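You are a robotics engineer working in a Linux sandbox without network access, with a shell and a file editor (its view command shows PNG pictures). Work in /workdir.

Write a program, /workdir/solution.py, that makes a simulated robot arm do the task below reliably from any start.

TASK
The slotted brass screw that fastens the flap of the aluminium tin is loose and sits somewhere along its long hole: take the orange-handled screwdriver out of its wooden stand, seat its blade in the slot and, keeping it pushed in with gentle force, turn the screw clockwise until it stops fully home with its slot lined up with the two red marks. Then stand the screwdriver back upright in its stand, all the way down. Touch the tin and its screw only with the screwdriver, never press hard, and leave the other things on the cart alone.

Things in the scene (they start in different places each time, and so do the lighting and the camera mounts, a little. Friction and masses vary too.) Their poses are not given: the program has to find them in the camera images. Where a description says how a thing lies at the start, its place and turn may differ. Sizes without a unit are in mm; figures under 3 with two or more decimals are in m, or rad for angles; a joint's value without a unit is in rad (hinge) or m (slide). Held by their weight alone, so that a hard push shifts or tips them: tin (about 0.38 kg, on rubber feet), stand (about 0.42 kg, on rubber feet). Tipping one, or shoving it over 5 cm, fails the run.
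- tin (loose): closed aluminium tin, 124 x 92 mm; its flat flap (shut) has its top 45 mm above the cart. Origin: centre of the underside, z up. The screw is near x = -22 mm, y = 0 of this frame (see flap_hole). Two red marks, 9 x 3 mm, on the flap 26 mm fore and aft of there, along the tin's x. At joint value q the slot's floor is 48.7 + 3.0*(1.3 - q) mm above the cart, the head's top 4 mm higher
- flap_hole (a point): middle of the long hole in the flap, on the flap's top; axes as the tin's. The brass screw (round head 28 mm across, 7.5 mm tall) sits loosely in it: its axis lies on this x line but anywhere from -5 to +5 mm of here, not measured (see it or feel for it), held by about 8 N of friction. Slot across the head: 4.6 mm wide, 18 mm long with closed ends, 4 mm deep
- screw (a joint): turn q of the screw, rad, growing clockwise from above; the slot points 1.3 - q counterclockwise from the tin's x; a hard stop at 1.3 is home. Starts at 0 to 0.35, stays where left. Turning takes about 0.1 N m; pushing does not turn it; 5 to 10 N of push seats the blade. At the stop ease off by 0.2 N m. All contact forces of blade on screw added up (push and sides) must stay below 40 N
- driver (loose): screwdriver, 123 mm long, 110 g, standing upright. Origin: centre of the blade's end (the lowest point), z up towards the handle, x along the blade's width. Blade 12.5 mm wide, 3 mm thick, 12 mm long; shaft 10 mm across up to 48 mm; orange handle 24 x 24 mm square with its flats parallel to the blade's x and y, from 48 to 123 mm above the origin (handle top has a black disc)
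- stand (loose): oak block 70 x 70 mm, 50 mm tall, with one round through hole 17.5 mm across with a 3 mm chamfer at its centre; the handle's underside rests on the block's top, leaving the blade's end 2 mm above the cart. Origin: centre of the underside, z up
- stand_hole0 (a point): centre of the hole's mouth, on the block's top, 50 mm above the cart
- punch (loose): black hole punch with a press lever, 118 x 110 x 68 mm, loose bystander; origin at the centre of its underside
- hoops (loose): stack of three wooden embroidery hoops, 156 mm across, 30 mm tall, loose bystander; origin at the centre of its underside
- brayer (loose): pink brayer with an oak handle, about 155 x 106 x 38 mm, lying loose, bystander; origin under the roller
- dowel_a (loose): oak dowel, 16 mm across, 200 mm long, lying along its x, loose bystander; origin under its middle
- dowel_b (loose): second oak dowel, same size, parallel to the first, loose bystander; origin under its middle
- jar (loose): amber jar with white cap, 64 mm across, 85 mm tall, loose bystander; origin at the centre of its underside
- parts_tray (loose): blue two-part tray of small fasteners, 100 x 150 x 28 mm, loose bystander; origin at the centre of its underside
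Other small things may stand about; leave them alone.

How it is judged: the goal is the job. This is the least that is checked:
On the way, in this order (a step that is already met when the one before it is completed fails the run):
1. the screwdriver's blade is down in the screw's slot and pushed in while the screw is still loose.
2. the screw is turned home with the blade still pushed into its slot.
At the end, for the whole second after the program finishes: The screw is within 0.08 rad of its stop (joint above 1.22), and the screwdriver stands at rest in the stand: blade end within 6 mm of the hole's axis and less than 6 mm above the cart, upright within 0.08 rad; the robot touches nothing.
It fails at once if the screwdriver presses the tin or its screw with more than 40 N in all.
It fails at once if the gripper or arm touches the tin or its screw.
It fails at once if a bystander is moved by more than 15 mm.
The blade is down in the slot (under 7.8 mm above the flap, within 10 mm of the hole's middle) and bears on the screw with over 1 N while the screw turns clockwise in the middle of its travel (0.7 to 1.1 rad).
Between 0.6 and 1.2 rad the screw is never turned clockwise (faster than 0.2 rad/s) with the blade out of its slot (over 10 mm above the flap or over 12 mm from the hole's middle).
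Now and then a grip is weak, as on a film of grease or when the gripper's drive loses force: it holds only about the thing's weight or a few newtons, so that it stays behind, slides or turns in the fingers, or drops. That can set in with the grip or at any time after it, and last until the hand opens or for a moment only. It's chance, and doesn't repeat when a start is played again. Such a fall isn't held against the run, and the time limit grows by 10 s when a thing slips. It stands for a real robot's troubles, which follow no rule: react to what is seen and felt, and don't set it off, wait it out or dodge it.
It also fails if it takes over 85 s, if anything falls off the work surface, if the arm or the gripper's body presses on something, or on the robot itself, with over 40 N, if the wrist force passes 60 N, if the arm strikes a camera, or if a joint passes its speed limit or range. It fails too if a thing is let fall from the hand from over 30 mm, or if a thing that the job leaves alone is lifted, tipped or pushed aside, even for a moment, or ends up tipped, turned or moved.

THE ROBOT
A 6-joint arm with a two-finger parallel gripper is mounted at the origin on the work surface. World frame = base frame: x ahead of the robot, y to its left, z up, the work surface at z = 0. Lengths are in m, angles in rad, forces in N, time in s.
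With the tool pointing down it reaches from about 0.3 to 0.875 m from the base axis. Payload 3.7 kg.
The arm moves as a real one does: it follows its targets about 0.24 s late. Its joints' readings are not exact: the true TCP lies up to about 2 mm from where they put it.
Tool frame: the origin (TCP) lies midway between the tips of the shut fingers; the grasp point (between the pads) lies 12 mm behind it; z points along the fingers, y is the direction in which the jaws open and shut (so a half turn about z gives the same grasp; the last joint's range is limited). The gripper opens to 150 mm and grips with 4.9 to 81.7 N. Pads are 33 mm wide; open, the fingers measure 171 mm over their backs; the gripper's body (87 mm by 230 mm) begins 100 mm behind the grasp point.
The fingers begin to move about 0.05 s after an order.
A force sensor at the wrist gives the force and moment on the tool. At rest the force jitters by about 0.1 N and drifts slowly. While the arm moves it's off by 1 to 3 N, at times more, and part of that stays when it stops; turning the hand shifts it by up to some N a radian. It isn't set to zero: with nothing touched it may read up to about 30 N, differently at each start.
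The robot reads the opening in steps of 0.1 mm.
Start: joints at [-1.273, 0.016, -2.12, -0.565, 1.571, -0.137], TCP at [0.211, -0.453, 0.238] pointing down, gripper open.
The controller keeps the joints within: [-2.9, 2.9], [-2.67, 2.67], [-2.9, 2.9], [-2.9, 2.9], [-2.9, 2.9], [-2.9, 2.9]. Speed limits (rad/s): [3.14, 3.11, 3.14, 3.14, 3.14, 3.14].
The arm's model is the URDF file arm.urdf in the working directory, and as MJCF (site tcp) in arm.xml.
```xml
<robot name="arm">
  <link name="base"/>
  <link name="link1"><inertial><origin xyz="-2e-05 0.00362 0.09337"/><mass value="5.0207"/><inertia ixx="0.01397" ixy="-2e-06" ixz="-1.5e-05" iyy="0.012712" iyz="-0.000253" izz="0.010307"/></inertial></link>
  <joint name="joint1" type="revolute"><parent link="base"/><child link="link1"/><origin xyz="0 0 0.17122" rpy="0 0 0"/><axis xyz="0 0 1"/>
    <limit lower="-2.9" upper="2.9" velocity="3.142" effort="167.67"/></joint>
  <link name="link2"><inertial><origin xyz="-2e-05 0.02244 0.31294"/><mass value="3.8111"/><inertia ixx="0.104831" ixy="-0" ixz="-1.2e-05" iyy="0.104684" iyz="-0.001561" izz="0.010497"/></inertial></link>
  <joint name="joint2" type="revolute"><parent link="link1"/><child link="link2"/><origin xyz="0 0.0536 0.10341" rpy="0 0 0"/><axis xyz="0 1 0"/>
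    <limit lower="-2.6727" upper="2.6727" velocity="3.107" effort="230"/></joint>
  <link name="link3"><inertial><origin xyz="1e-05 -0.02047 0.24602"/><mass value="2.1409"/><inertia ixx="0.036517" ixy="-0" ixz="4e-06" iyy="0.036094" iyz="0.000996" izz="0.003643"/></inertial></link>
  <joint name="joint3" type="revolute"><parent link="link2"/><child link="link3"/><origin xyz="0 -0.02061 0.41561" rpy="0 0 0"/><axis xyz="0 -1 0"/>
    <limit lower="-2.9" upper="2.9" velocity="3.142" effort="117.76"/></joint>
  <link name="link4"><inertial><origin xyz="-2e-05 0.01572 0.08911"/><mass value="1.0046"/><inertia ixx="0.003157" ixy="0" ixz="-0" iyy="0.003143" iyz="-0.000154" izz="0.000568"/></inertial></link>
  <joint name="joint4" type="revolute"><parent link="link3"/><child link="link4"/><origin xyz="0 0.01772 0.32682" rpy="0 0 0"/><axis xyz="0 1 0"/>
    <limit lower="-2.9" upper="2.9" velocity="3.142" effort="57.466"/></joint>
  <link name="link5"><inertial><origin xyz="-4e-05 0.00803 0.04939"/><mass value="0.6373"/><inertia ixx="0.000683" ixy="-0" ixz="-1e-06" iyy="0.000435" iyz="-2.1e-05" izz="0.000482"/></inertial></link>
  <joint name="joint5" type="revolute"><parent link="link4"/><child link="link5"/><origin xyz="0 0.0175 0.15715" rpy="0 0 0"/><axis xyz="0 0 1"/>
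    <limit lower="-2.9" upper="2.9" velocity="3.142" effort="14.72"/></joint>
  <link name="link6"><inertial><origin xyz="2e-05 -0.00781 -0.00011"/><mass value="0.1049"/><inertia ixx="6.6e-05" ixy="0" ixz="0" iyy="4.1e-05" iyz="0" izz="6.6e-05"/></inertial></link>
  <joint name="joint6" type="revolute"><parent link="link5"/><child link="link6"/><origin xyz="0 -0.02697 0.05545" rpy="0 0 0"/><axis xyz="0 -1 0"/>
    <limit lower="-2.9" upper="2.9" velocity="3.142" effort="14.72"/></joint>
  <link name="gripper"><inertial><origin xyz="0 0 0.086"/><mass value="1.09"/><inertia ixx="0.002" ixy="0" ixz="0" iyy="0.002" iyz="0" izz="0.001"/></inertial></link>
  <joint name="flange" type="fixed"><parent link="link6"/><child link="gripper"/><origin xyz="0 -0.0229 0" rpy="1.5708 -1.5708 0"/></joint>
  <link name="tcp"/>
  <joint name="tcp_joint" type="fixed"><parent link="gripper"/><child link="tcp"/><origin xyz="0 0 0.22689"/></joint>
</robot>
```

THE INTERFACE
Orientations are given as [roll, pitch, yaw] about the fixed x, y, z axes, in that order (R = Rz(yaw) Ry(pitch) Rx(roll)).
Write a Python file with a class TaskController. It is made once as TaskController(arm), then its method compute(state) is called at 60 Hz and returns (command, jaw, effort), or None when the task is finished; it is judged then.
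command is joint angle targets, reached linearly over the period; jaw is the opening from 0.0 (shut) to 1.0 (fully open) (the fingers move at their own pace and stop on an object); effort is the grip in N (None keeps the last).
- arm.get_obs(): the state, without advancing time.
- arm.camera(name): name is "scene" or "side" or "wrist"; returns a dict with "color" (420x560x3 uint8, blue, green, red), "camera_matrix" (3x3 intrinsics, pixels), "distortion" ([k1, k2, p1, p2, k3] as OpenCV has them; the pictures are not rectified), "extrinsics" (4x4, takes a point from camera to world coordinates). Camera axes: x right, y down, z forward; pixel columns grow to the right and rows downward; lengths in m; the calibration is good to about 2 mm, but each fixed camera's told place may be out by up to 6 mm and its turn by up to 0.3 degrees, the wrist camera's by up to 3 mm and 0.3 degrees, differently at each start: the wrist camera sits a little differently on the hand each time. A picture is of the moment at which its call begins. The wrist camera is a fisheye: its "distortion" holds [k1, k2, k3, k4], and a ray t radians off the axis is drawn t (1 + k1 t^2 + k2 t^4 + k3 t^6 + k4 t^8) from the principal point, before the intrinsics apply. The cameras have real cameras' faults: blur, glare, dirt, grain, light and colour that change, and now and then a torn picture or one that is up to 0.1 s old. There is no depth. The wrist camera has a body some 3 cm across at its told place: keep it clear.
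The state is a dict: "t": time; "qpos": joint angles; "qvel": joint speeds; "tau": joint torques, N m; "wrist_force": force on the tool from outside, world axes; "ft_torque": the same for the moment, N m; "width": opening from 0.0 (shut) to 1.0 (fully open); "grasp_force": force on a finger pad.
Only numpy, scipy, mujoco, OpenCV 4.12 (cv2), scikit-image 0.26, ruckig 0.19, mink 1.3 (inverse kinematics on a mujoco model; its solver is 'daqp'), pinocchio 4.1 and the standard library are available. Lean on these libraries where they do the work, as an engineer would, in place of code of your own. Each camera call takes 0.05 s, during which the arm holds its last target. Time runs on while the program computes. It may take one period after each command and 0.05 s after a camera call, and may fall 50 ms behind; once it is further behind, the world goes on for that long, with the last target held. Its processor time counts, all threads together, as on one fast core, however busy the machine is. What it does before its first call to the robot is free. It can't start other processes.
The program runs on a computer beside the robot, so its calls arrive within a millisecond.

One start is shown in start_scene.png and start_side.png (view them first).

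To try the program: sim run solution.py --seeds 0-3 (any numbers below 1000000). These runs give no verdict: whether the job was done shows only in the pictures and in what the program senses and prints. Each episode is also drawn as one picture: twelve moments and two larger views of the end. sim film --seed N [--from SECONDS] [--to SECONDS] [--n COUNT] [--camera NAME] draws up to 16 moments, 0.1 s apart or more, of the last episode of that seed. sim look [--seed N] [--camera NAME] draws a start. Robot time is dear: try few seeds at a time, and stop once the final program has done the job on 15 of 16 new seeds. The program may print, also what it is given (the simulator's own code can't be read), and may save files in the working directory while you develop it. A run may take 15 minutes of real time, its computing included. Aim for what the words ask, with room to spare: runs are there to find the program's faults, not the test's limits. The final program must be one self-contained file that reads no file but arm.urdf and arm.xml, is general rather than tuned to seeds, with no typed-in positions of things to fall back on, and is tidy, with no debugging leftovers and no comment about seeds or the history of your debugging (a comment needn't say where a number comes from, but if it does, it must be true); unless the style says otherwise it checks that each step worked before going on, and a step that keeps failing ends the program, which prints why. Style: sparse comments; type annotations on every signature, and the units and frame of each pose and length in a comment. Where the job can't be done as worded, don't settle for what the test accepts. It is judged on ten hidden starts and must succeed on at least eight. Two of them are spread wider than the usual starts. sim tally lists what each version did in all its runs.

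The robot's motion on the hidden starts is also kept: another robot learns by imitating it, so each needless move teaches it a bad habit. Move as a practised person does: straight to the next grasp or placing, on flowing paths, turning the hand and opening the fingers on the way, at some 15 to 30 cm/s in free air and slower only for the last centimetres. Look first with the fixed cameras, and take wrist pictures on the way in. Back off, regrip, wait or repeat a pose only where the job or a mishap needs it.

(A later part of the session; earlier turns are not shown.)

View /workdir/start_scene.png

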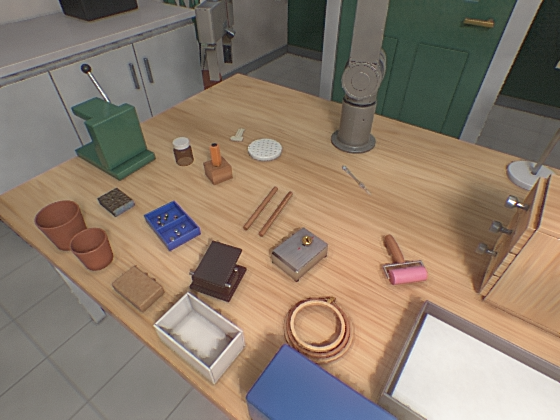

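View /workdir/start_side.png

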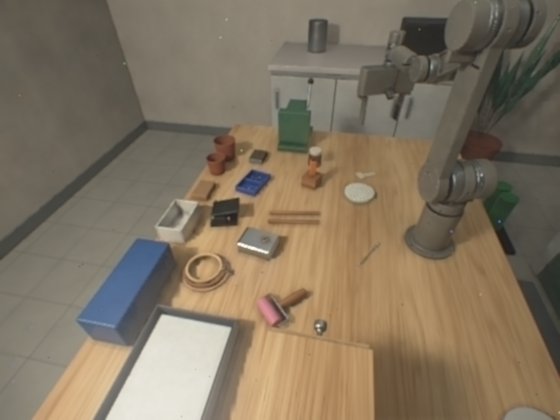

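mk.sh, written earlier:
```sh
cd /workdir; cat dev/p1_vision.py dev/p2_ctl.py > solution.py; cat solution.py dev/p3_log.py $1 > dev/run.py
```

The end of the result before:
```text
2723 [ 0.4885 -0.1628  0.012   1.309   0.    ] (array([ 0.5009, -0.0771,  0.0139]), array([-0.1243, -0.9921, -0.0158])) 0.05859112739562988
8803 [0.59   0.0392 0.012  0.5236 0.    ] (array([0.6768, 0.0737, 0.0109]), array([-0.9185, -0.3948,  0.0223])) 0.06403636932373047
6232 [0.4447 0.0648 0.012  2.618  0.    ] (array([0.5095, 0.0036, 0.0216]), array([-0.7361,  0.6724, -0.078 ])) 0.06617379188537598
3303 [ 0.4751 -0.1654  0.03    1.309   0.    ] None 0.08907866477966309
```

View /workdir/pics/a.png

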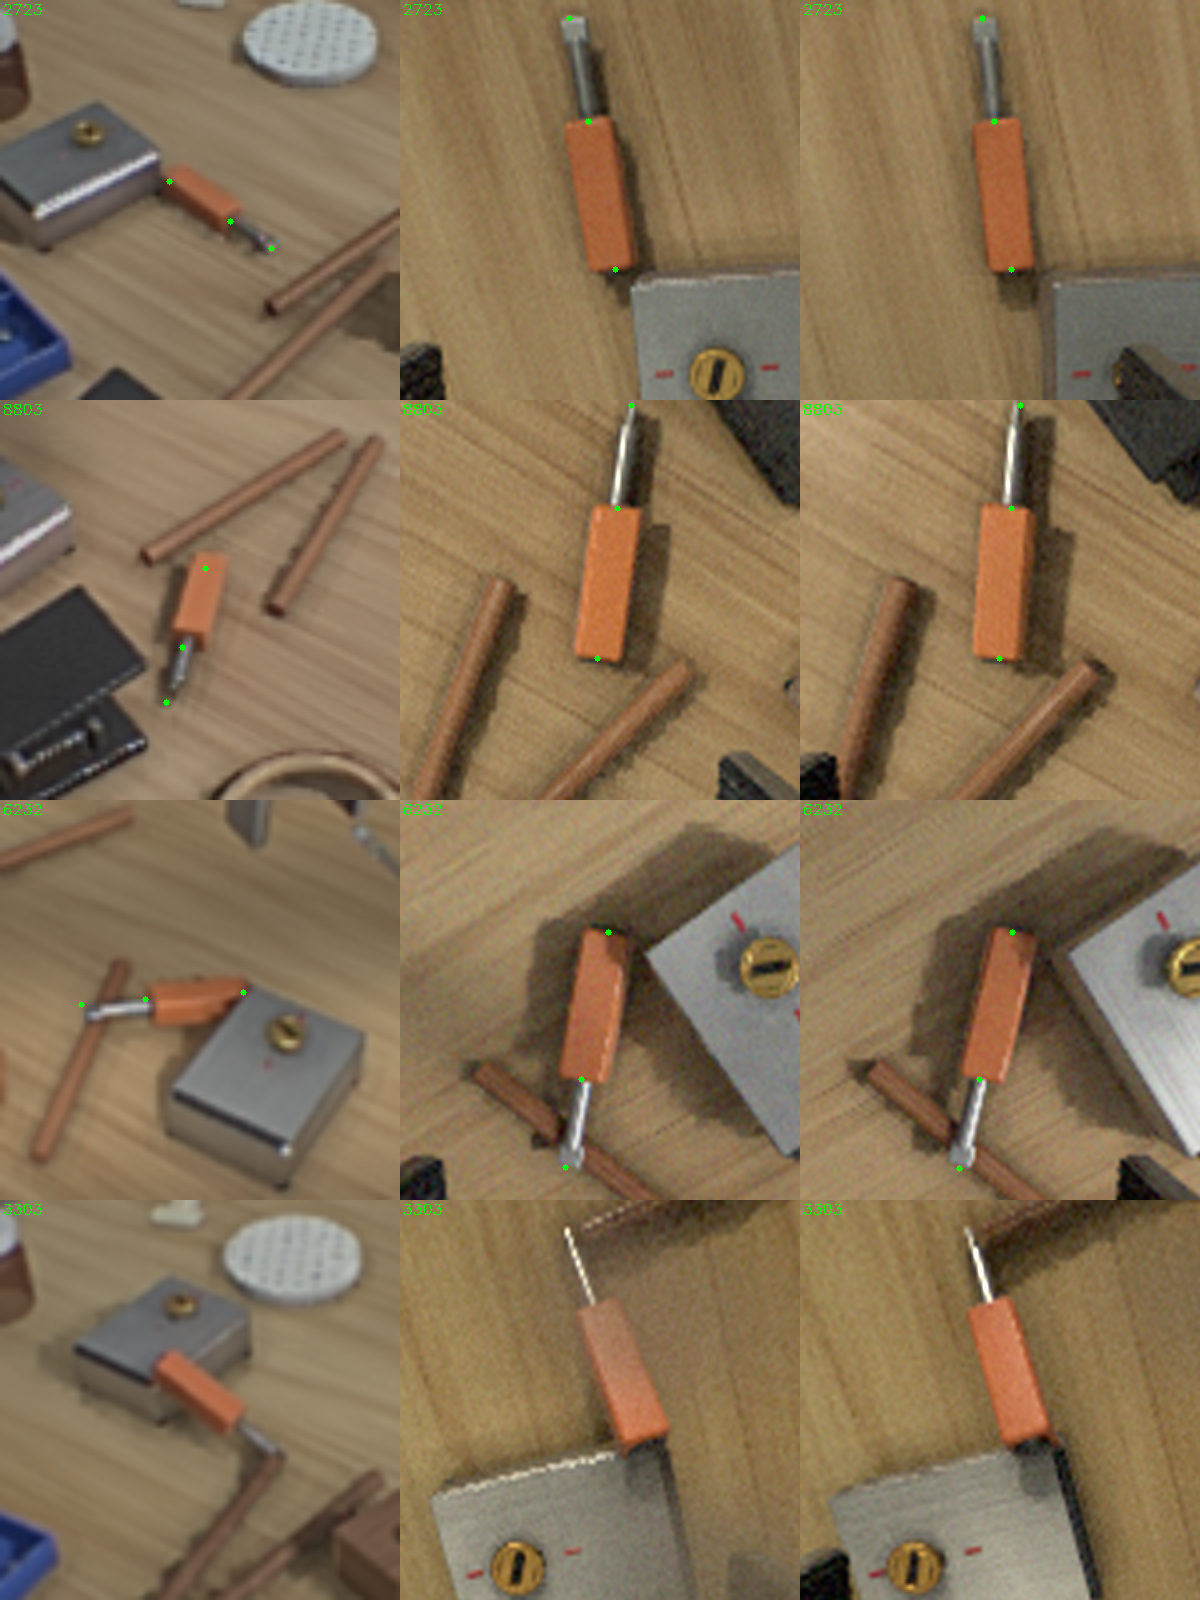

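```bash
cd /workdir; cat dev/p1_vision.py
```

```bash
cd /workdir; sed -n 1,400p dev/p2_ctl.py
```

```bash
cd /workdir; sed -n '401,$p' dev/p2_ctl.py; cat dev/p3_log.py dev/drop.py dev/mk.sh dev/ed.py
```

```text
"""Take the screwdriver from its stand, turn the tin's screw home, and stand it back.

Lengths are in m, angles in rad, forces in N, moments in N m, times in s. Points are in the
world (base) frame unless a comment names another. A hand pose is the TCP's
[x, y, z, yaw, pitch], oriented as Rz(yaw) Ry(pitch) Rx(pi): pitch 0 points straight down.
"""
from __future__ import annotations

from collections import Counter, deque
from dataclasses import dataclass
from typing import Any, Callable, Generator

import cv2
import mink
import mujoco
import numpy as np
import ruckig
from scipy.optimize import least_squares
from scipy.spatial.transform import Rotation
from skimage.feature import peak_local_max

Array = np.ndarray
Steps = Generator[None, None, Any]  # a routine that yields once per control period

# Screwdriver, m, in its own frame (origin at the blade's end, z up the shaft).
HANDLE_HALF = 0.012
HANDLE_BOTTOM = 0.048
HANDLE_TOP = 0.123
DISC_RADIUS = 0.0095
# Heights above the cart, m.
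STOWED_TIP_Z = 0.002
STAND_TOP_Z = 0.050
FLAP_Z = 0.045
HOME_FLOOR_Z = 0.0487
# Screw: m, m per rad, rad.
SLOT_DEPTH = 0.004
SCREW_LEAD = 0.003
START_TO_GO = 1.12  # middle of the range of turns left at the start
# Square searched by the fixed cameras, m: its centre and half side span the arm's reach ahead.
SEARCH_CENTRE = np.array([0.55, 0.0])
SEARCH_HALF = 0.44
SEARCH_STEP = 0.004
HANDLE_YAWS = np.radians(np.arange(-45, 45, 3))  # the square handle repeats every quarter turn


def wrap(angle: Any, period: float = 2 * np.pi) -> Any:
    return (angle + period / 2) % period - period / 2


def heading(yaw: float) -> Array:
    return np.array([np.cos(yaw), np.sin(yaw)])


def turn_z(yaw: float) -> Array:
    return Rotation.from_euler("z", yaw).as_matrix()


def soft(inside: Array, width: float) -> Array:
    """Mask with an edge `width` m wide, from a signed distance (m, positive inside)."""
    return np.clip(inside / width + 0.5, 0, 1)


def contrast_kernel(plus: Array, minus: Array) -> Array:
    return (plus / plus.sum() - minus / minus.sum()).astype(np.float32)


def grid(half: float, step: float) -> tuple[Array, Array]:
    """World x and y offsets (m) of the cells of a plan view."""
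    n = round(half / step)
    ticks = np.arange(-n, n + 1) * step
    return tuple(np.meshgrid(ticks, ticks))


def summit(values: Array, index: int) -> float:
    """Sub-cell position of the maximum at `index`."""
    if not 0 < index < len(values) - 1:
        return float(index)
    before, best, after = values[index - 1:index + 2]
    return index + float((after - before) / (2 * (2 * best - before - after) + 1e-12))


def peak(score: Array, step: float) -> tuple[Array, float]:
    """Offset (m) of a plan view's maximum from its middle, and the score there."""
    row, col = np.unravel_index(score.argmax(), score.shape)
    cell = np.array([summit(score[row], col), summit(score[:, col], row)])
    return (cell - (len(score) - 1) / 2) * step, float(score[row, col])


def orangeness(bgr: Array) -> Array:
    return (bgr @ np.float32([-0.5, -1, 1.5])) / (bgr @ np.ones(3, np.float32) + 12)


def yellowness(bgr: Array) -> Array:
    return (bgr @ np.float32([-1, 0.5, 0.5])) / (bgr @ np.ones(3, np.float32) + 12)


@dataclass
class View:
    """An undistorted picture."""

    image: Array
    intrinsics: Array
    pose: Array  # 4x4, camera to world (or to whichever frame points are given in), m

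    def matrix(self) -> Array:
        return self.intrinsics @ np.linalg.inv(self.pose)[:3]

    def project(self, points: Array) -> Array:
        matrix = self.matrix()
        rays = points @ matrix[:, :3].T + matrix[:, 3]
        return rays[..., :2] / rays[..., 2:]

    def sample(self, pixels: Array) -> Array:
        cells = pixels.reshape(-1, pixels.shape[-2], 2).astype(np.float32)
        colours = cv2.remap(self.image, cells, None, cv2.INTER_LINEAR)
        return colours.reshape(*pixels.shape[:-1], 3).astype(np.float32)

    def plan(self, centre: Array, z: float, half: float, step: float,
             layer: Array | None = None) -> Array:
        """The picture (or a layer made from it) laid on the level plane at height z; all in m."""
        n = round(half / step)
        cells = np.array([[step, 0, centre[0] - n * step], [0, step, centre[1] - n * step],
                          [0, 0, z], [0, 0, 1]])
        return cv2.warpPerspective(self.image if layer is None else layer, self.matrix() @ cells,
                                   (2 * n + 1, 2 * n + 1),
                                   flags=cv2.INTER_LINEAR | cv2.WARP_INVERSE_MAP).astype(np.float32)


class Cameras:
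    WRIST_PINHOLE = np.array([[400.0, 0, 300], [0, 400.0, 360], [0, 0, 1]])
    WRIST_SIZE = (600, 520)

    def __init__(self, arm: Any) -> None:
        self.arm = arm
        self.maps: dict[str, tuple[Array, Array]] = {}

    def take(self, name: str) -> View:
        shot = self.arm.camera(name)
        lens = (shot["camera_matrix"], np.asarray(shot["distortion"], float), np.eye(3))
        pinhole = self.WRIST_PINHOLE if name == "wrist" else shot["camera_matrix"]
        if name not in self.maps and name == "wrist":
            self.maps[name] = cv2.fisheye.initUndistortRectifyMap(
                *lens, pinhole, self.WRIST_SIZE, cv2.CV_16SC2)
        elif name not in self.maps:
            self.maps[name] = cv2.initUndistortRectifyMap(
                *lens, pinhole, shot["color"].shape[1::-1], cv2.CV_16SC2)
        image = cv2.remap(shot["color"], *self.maps[name], cv2.INTER_CUBIC)
        return View(image, pinhole, np.array(shot["extrinsics"]))


def survey(view: View, layer: Array, z: float) -> Array:
    return view.plan(SEARCH_CENTRE, z, SEARCH_HALF, SEARCH_STEP, layer)


def within_reach() -> Array:
    """Mask of the surveyed cells that the arm can work on."""
    x, y = grid(SEARCH_HALF, SEARCH_STEP)
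    distance = np.hypot(x + SEARCH_CENTRE[0], y + SEARCH_CENTRE[1])
    return (distance > 0.28) & (distance < 0.88)


def smoothed(view: View) -> Array:
    return cv2.GaussianBlur(view.image.astype(np.float32), (0, 0), 0.6)


def orange_bars(view: View) -> Array:
    """How much more orange each pixel is than its surroundings, for narrow things only."""
    orange = cv2.GaussianBlur(orangeness(smoothed(view)), (0, 0), 0.8)
    return cv2.morphologyEx(orange, cv2.MORPH_TOPHAT, np.ones((19, 19), np.uint8))


def spot_driver(scene: View, side: View) -> Array:
    """Rough xy (m) of the standing screwdriver: an orange post with a dark top."""
    posts = []
    for view in (scene, side):
        bars = orange_bars(view)
        levels = np.array([survey(view, bars, z) for z in (0.065, 0.08, 0.095, 0.11)])
        posts.append((levels.mean(0) + levels.min(0)) / 2)
    red = np.log(smoothed(scene)[..., 2] + 4)
    dark = cv2.morphologyEx(red, cv2.MORPH_BLACKHAT, np.ones((9, 9), np.uint8))
    top = survey(scene, cv2.GaussianBlur(dark, (0, 0), 1), STOWED_TIP_Z + HANDLE_TOP)
    score = posts[0] * cv2.dilate(posts[1], np.ones((5, 5))) * np.sqrt(top) * within_reach()
    return SEARCH_CENTRE + peak(score, SEARCH_STEP)[0]


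def spot_tin(scene: View, side: View) -> list[tuple[Array, float]]:
    """Likely places of a brass spot on a grey rectangle, best first: its xy (m) and the tin's yaw."""
    greys = []
    for view in (scene, side):
        bgr = smoothed(view)
        warmth = survey(view, (bgr[..., 2] - bgr[..., 0]) / (bgr.sum(2) + 12), FLAP_Z)
        cooler = np.median(warmth[60:160, 30:130]) - warmth
        greys.append(np.clip(cooler / 0.12, 0, 1) * np.clip((0.45 - cooler) / 0.12, 0, 1))
    grey = (2 * greys[0] + cv2.dilate(greys[1], np.ones((3, 3)))) / 3
    x, y = grid(0.1, SEARCH_STEP)
    radius = np.hypot(x, y)
    yaws = np.arange(-np.pi, np.pi, np.pi / 16)
    fits = []
    for yaw in yaws:
        along, across = x * np.cos(yaw) + y * np.sin(yaw), y * np.cos(yaw) - x * np.sin(yaw)
        outside = np.maximum(abs(along - 0.022) - 0.060, abs(across) - 0.045)
        flap, rim = (outside < 0) & (radius > 0.02), (outside > 0.004) & (outside < 0.016)
        fits.append(cv2.filter2D(grey, -1, np.float32(flap / flap.sum() - 0.5 * rim / rim.sum())))
    fits = np.array(fits)
    yellow = survey(scene, yellowness(smoothed(scene)), FLAP_Z + 0.009)
    brass = cv2.filter2D(yellow, -1, contrast_kernel(radius < 0.013, (radius > 0.02) & (radius < 0.034)))
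    score = np.clip(fits.max(0) - 0.3, 0, 1) * np.clip(brass, 0, 0.2) * within_reach()
    cells = peak_local_max(score, min_distance=12, num_peaks=3, exclude_border=False)
    return [(SEARCH_CENTRE - SEARCH_HALF + SEARCH_STEP * np.array([col, row]), yaws[fits[:, row, col].argmax()])
            for row, col in cells]


def match(layer: Array, kernel: Array) -> Array:
    return cv2.matchTemplate(layer, kernel, cv2.TM_CCORR)


def find_disc(view: View, near: Array, z: float, reach: float) -> tuple[Array, float]:
    """xy (m) of the handle's black disc at height z within `reach` of `near`, and its contrast."""
    step, half = 0.0004, 0.014
    radius = np.hypot(*grid(half, step))
    plan = view.plan(near, z, half + reach, step)
    layer = np.log(plan[..., 2] + 8) + 2 * orangeness(plan)
    inner = soft(DISC_RADIUS - radius, step)
    kernel = contrast_kernel(soft(DISC_RADIUS + 0.002 - radius, step) - inner,
                             inner * (0.15 + soft(radius - DISC_RADIUS + 0.002, step)))
    offset, score = peak(match(layer, kernel), step)
    return near + offset, score


def find_hole(view: View, near: Array, reach: float) -> tuple[Array, float]:
    """xy (m) of the stand's empty hole within `reach` of `near`, and its contrast."""
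    step, half = 0.0005, 0.015
    radius = np.hypot(*grid(half, step))
    plan = view.plan(near, STAND_TOP_Z - 0.002, half + reach, step)
    layer = np.log(plan[..., 2] + 8)
    layer = np.clip(layer - np.median(layer), -0.35, 0.1)
    inner = soft(0.009 - radius, step)
    offset, score = peak(match(layer, contrast_kernel(soft(0.014 - radius, step) - inner, inner)), step)
    towards_camera = view.pose[:2, 3] - near  # the chamfer looks dark on this side only
    return near + offset - 0.0012 * towards_camera / np.linalg.norm(towards_camera), score


def find_handle_foot(view: View, near: Array, z: float, reach: float) -> float:
    """x (m, hand frame) of the held handle's axis at its lower end, from its near edge there."""
    step = 0.0003
    plan = view.plan(near + [HANDLE_HALF, 0], z, max(reach, 0.008), step)
    middle = len(plan) // 2
    strip = plan[middle - 26:middle + 27].mean(0)
    fall = -np.gradient(cv2.GaussianBlur(orangeness(strip)[None], (0, 0), 2)[0])
    return near[0] + (summit(fall, int(fall.argmax())) - middle) * step


def blade_nub(view: View, tip: Array) -> Array:
    """Map of colour contrast to both sides where a blade lying along the hand's x shows past the handle.

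    The view and `tip` (m) are in the hand frame."""
    plan = view.plan(tip[:2] + [0.0055, 0.0006], tip[2] + 0.006, 0.006, 0.0004)
    colour = cv2.GaussianBlur(np.log(plan + 8), (0, 0), 1.2)[:, 12:19]
    colour -= 0.5 * colour.mean(2, keepdims=True)
    both = ((colour[12:19] - colour[5:12]) * (colour[12:19] - colour[19:26])).sum(2)
    return np.sign(both) * np.sqrt(abs(both))


@dataclass
class Grip:
    """How the screwdriver sits in the fingers."""

    tip: Array  # m, the blade's end in the hand frame
    tilt: float = 0.0  # rad, the shaft's pitch in the hand frame

    def along(self, distance: float) -> Array:
        """Point (m, hand frame) on the axis `distance` m from the blade's end."""
        return self.tip + distance * np.array([np.sin(self.tilt), 0, np.cos(self.tilt)])


def gauge_grip(view: View, y: float) -> Grip | None:
    """Find a screwdriver that has shifted between the pads; the view and y (m) are in the hand frame."""
    heights = np.arange(-0.005, 0.086, 0.005)
    fits = [find_disc(view, np.array([0, y]), z, 0.018) for z in heights]
    scores = np.array([contrast - 0.1 * ((xy[1] - y) / 0.001) ** 2 for xy, contrast in fits])
    if scores.max() < 0.4:
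        return None
    z = float(np.interp(summit(scores, int(scores.argmax())), np.arange(len(heights)), heights))
    top, _ = find_disc(view, fits[scores.argmax()][0], z, 0.003)
    length = HANDLE_TOP - HANDLE_BOTTOM
    tilt = float(np.arcsin((top[0] - find_handle_foot(view, top, z - length, 0.02)) / length))
    return Grip(Grip(np.array([top[0], y, z]), tilt).along(-HANDLE_TOP), tilt)


def handle_turn_scores(view: View, xy: Array) -> Array:
    """How well the standing handle's edges fit the picture at each of HANDLE_YAWS; xy in m."""
    angles = HANDLE_YAWS[:, None] + np.pi / 4 + np.arange(4) * np.pi / 2
    corners = xy + 1.35 * HANDLE_HALF * np.stack([np.cos(angles), np.sin(angles)], -1)
    normals = np.stack([np.cos(angles + np.pi / 4), np.sin(angles + np.pi / 4)], -1)
    facing = normals @ (view.pose[:2, 3] - xy) > HANDLE_HALF
    low, high = (view.project(np.dstack([corners, np.full(angles.shape, STOWED_TIP_Z + z)]))
                 for z in (HANDLE_BOTTOM, HANDLE_TOP - 0.001))
    start = np.concatenate([high, low, low], 1)
    end = np.concatenate([np.roll(high, -1, 1), np.roll(low, -1, 1), high], 1)
    seen = np.concatenate([np.ones_like(facing), facing, facing | np.roll(facing, 1, 1)], 1)
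    length = np.linalg.norm(end - start, axis=-1, keepdims=True)
    gap = 0.001 * view.intrinsics[0, 0] / np.linalg.norm(view.pose[:3, 3] - [*xy, 0.1]) + 0.3
    normal = ((end - start)[..., ::-1] * [1, -1] / length * gap)[:, :, None]
    points = start[:, :, None] + (end - start)[:, :, None] * np.linspace(0.06, 0.94, 14)[:, None]
    step = np.log((view.sample(points + normal) + 8) / (view.sample(points - normal) + 8))
    step -= 0.6 * step.mean(-1, keepdims=True)
    strength = np.sqrt(np.linalg.norm(step.mean(2), axis=-1)) * seen * np.sqrt(length[..., 0])
    return strength.sum(1) / np.sqrt(length[..., 0]).mean(0).sum()


@dataclass
class Screw:
    xy: Array  # m, the head's centre
    slot_yaw: float  # rad, the slot's direction
    tin_yaw: float  # rad, the direction of the red marks

    def to_go(self) -> float:
        """Clockwise turn (rad) left to the stop."""
        return self.slot_yaw - self.tin_yaw

    def top_z(self) -> float:
        """Height (m) of the head's top."""
        return HOME_FLOOR_Z + SLOT_DEPTH + SCREW_LEAD * self.to_go()


def find_head(view: View, guess: Screw) -> Array | None:
    """Rough xy (m) of the brass head near the guess, in a close picture."""
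    step = 0.0005
    radius = np.hypot(*grid(0.019, step))
    head = contrast_kernel((radius > 0.009) & (radius < 0.014), (radius > 0.014) & (radius < 0.019))
    yellow = yellowness(view.plan(guess.xy, guess.top_z() - 0.003, 0.041, step))
    offset, brass = peak(match(yellow, head), step)
    return guess.xy + offset if brass > 0.05 else None


def find_screw(view: View, centre: Array, guess: Screw) -> Screw | None:
    """Measure the slot and the red marks round a head at `centre` (xy, m)."""
    step = 0.00025
    x, y = grid(0.012, step)
    bright = np.log(view.plan(centre, guess.top_z() - 0.001, 0.014, step)[..., 1:].mean(2) + 8)

    def fit_slot(yaw: float) -> tuple[Array, float]:
        along, across = abs(x * np.cos(yaw) + y * np.sin(yaw)), abs(y * np.cos(yaw) - x * np.sin(yaw))
        slot = soft(0.009 - along, 0.001) * soft(0.0023 - across, 0.001)
        land = soft(0.0115 - np.hypot(x, y), 0.001) * soft(0.0052 - across, 0.001)
        return peak(match(bright, contrast_kernel(np.clip(land - slot, 0, 1), slot)), step)

    yaws = guess.tin_yaw + np.arange(-0.4, 1.9, 0.15)
    yaws = yaws[np.argmax([fit_slot(yaw)[1] for yaw in yaws])] + np.linspace(-0.12, 0.12, 5)
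    bend, slope, _ = np.polyfit(yaws, [fit_slot(yaw)[1] for yaw in yaws], 2)
    slot_yaw = float(np.clip(-slope / (2 * bend), yaws[0], yaws[-1]))
    offset, dark = fit_slot(slot_yaw)

    step = 0.0005
    plan = view.plan(centre, FLAP_Z, 0.042, step)
    red = cv2.GaussianBlur(plan @ np.float32([1.2, -2.2, 1]) / (plan.sum(2) + 12), (0, 0), 2)
    x, y = grid(0.042, step)
    flap = (np.hypot(x, y) > 0.018) & (np.hypot(x, y) < 0.036)
    red = np.float32(np.clip(red - np.median(red[flap]), 0, 1) * (np.hypot(x, y) > 0.017))
    marks, strengths = [], []
    for sign in (1, -1):
        around = sign * 0.026 * heading(guess.tin_yaw)
        spot, strength = peak(cv2.GaussianBlur(red, (0, 0), 2)
                              * (np.hypot(x - around[0], y - around[1]) < 0.011), step)
        weight = np.clip(red - strength / 2, 0, 1) * (np.hypot(x - spot[0], y - spot[1]) < 0.007) + 1e-12
        marks.append([np.average(x, weights=weight), np.average(y, weights=weight)])
        strengths.append(strength)
    span = np.subtract(*marks)
    if dark < 0.12 or min(strengths) < 0.015 or abs(np.linalg.norm(span) - 0.052) > 0.0025:
        return None
    tin_yaw = guess.tin_yaw + wrap(np.arctan2(span[1], span[0]) - guess.tin_yaw)
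    return Screw(centre + offset, slot_yaw, tin_yaw)


def spot_fallen(before: list[View], after: list[View]) -> Array:
    """Rough [x, y, z, heading, elevation] (m, rad) of the handle's middle: a new orange bar."""
    novel = [np.clip(orange_bars(new) - orange_bars(old), 0, None) for old, new in zip(before, after)]
    x, y = grid(0.04, SEARCH_STEP)
    best, found = -np.inf, np.zeros(5)
    for z in (HANDLE_HALF, 0.03, FLAP_Z + HANDLE_HALF, 0.09, 0.135):
        layers = [survey(view, layer, z) for view, layer in zip(after, novel)]
        orange = np.sqrt(layers[0] * cv2.dilate(layers[1], np.ones((3, 3)))) + layers[0] / 2
        orange *= within_reach()
        for yaw in np.arange(0, np.pi, np.pi / 12):
            bar = ((abs(x * np.cos(yaw) + y * np.sin(yaw)) < 0.036)
                   & (abs(y * np.cos(yaw) - x * np.sin(yaw)) < 0.010))
            offset, score = peak(cv2.filter2D(orange, -1, np.float32(bar / bar.sum())), SEARCH_STEP)
            if score > best:
                best, found = score, np.array([*(SEARCH_CENTRE + offset), z, yaw, 0])
    return found


def fit_fallen(views: list[View], rough: Array) -> tuple[Array, Array] | None:
    """Fit the handle's outline to close pictures; returns the blade's end (m) and the unit axis."""
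    half = (HANDLE_TOP - HANDLE_BOTTOM) / 2
    box = np.array([[a, b, c] for a in (-half, half) for b in (-0.0115, 0.0115) for c in (-0.0115, 0.0115)])

    def axes(fit: Array) -> Array:
        return Rotation.from_euler("yz", [-fit[4], fit[3]]).as_matrix()

    patches = []
    for view in views:
        pixels = view.project(rough[:3]) + np.dstack(grid(84, 3))
        orange = orangeness(view.sample(pixels))
        low, high = np.percentile(orange, [60, 98.5])
        patches.append((pixels.reshape(-1, 2), np.clip((orange - low) / (high - low) * 2 - 0.7, 0, 1).ravel()))

    def misfit(fit: Array, blur: float) -> Array:
        errors = []
        for view, (pixels, orange) in zip(views, patches):
            corners = view.project(fit[:3] + box @ axes(fit).T)
            hull = corners[cv2.convexHull(np.float32(corners), returnPoints=False)[:, 0]]
            normals = (np.roll(hull, -1, 0) - hull)[:, ::-1] * [-1, 1]
            normals /= np.linalg.norm(normals, axis=1, keepdims=True)
            errors.append(soft((pixels @ normals.T - (hull * normals).sum(1)).min(1), blur) - orange)
        return np.concatenate(errors)

    fit = rough
    for blur in (20.0, 5.0):
        fit = least_squares(misfit, fit, args=(blur,), x_scale=[1, 1, 1, 20, 20], max_nfev=12).x
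    if (misfit(fit, 5.0) > 0.6).sum() > 0.3 * sum((orange > 0.5).sum() for _, orange in patches):
        return None
    axis, sideways = axes(fit).T[:2]

    def shaft_contrast(sign: float) -> float:
        line = fit[:3] - sign * np.outer(half + np.linspace(0.012, 0.04, 12), axis)
        rows = np.array([line - 0.009 * sideways, line, line + 0.009 * sideways])
        colours = np.log(np.array([view.sample(view.project(rows)) for view in views]) + 8).mean((0, 2))
        colours -= 0.6 * colours.mean(1, keepdims=True)
        return float((colours[1] - colours[0]) @ (colours[1] - colours[2]))

    axis = axis * max((1, -1), key=shaft_contrast)
    lowest = fit[2] - half * abs(axis[2])
    middle = fit[:3] + [0, 0, max(HANDLE_HALF - lowest, 0)]
    return middle - (HANDLE_BOTTOM + half) * axis, axis
```

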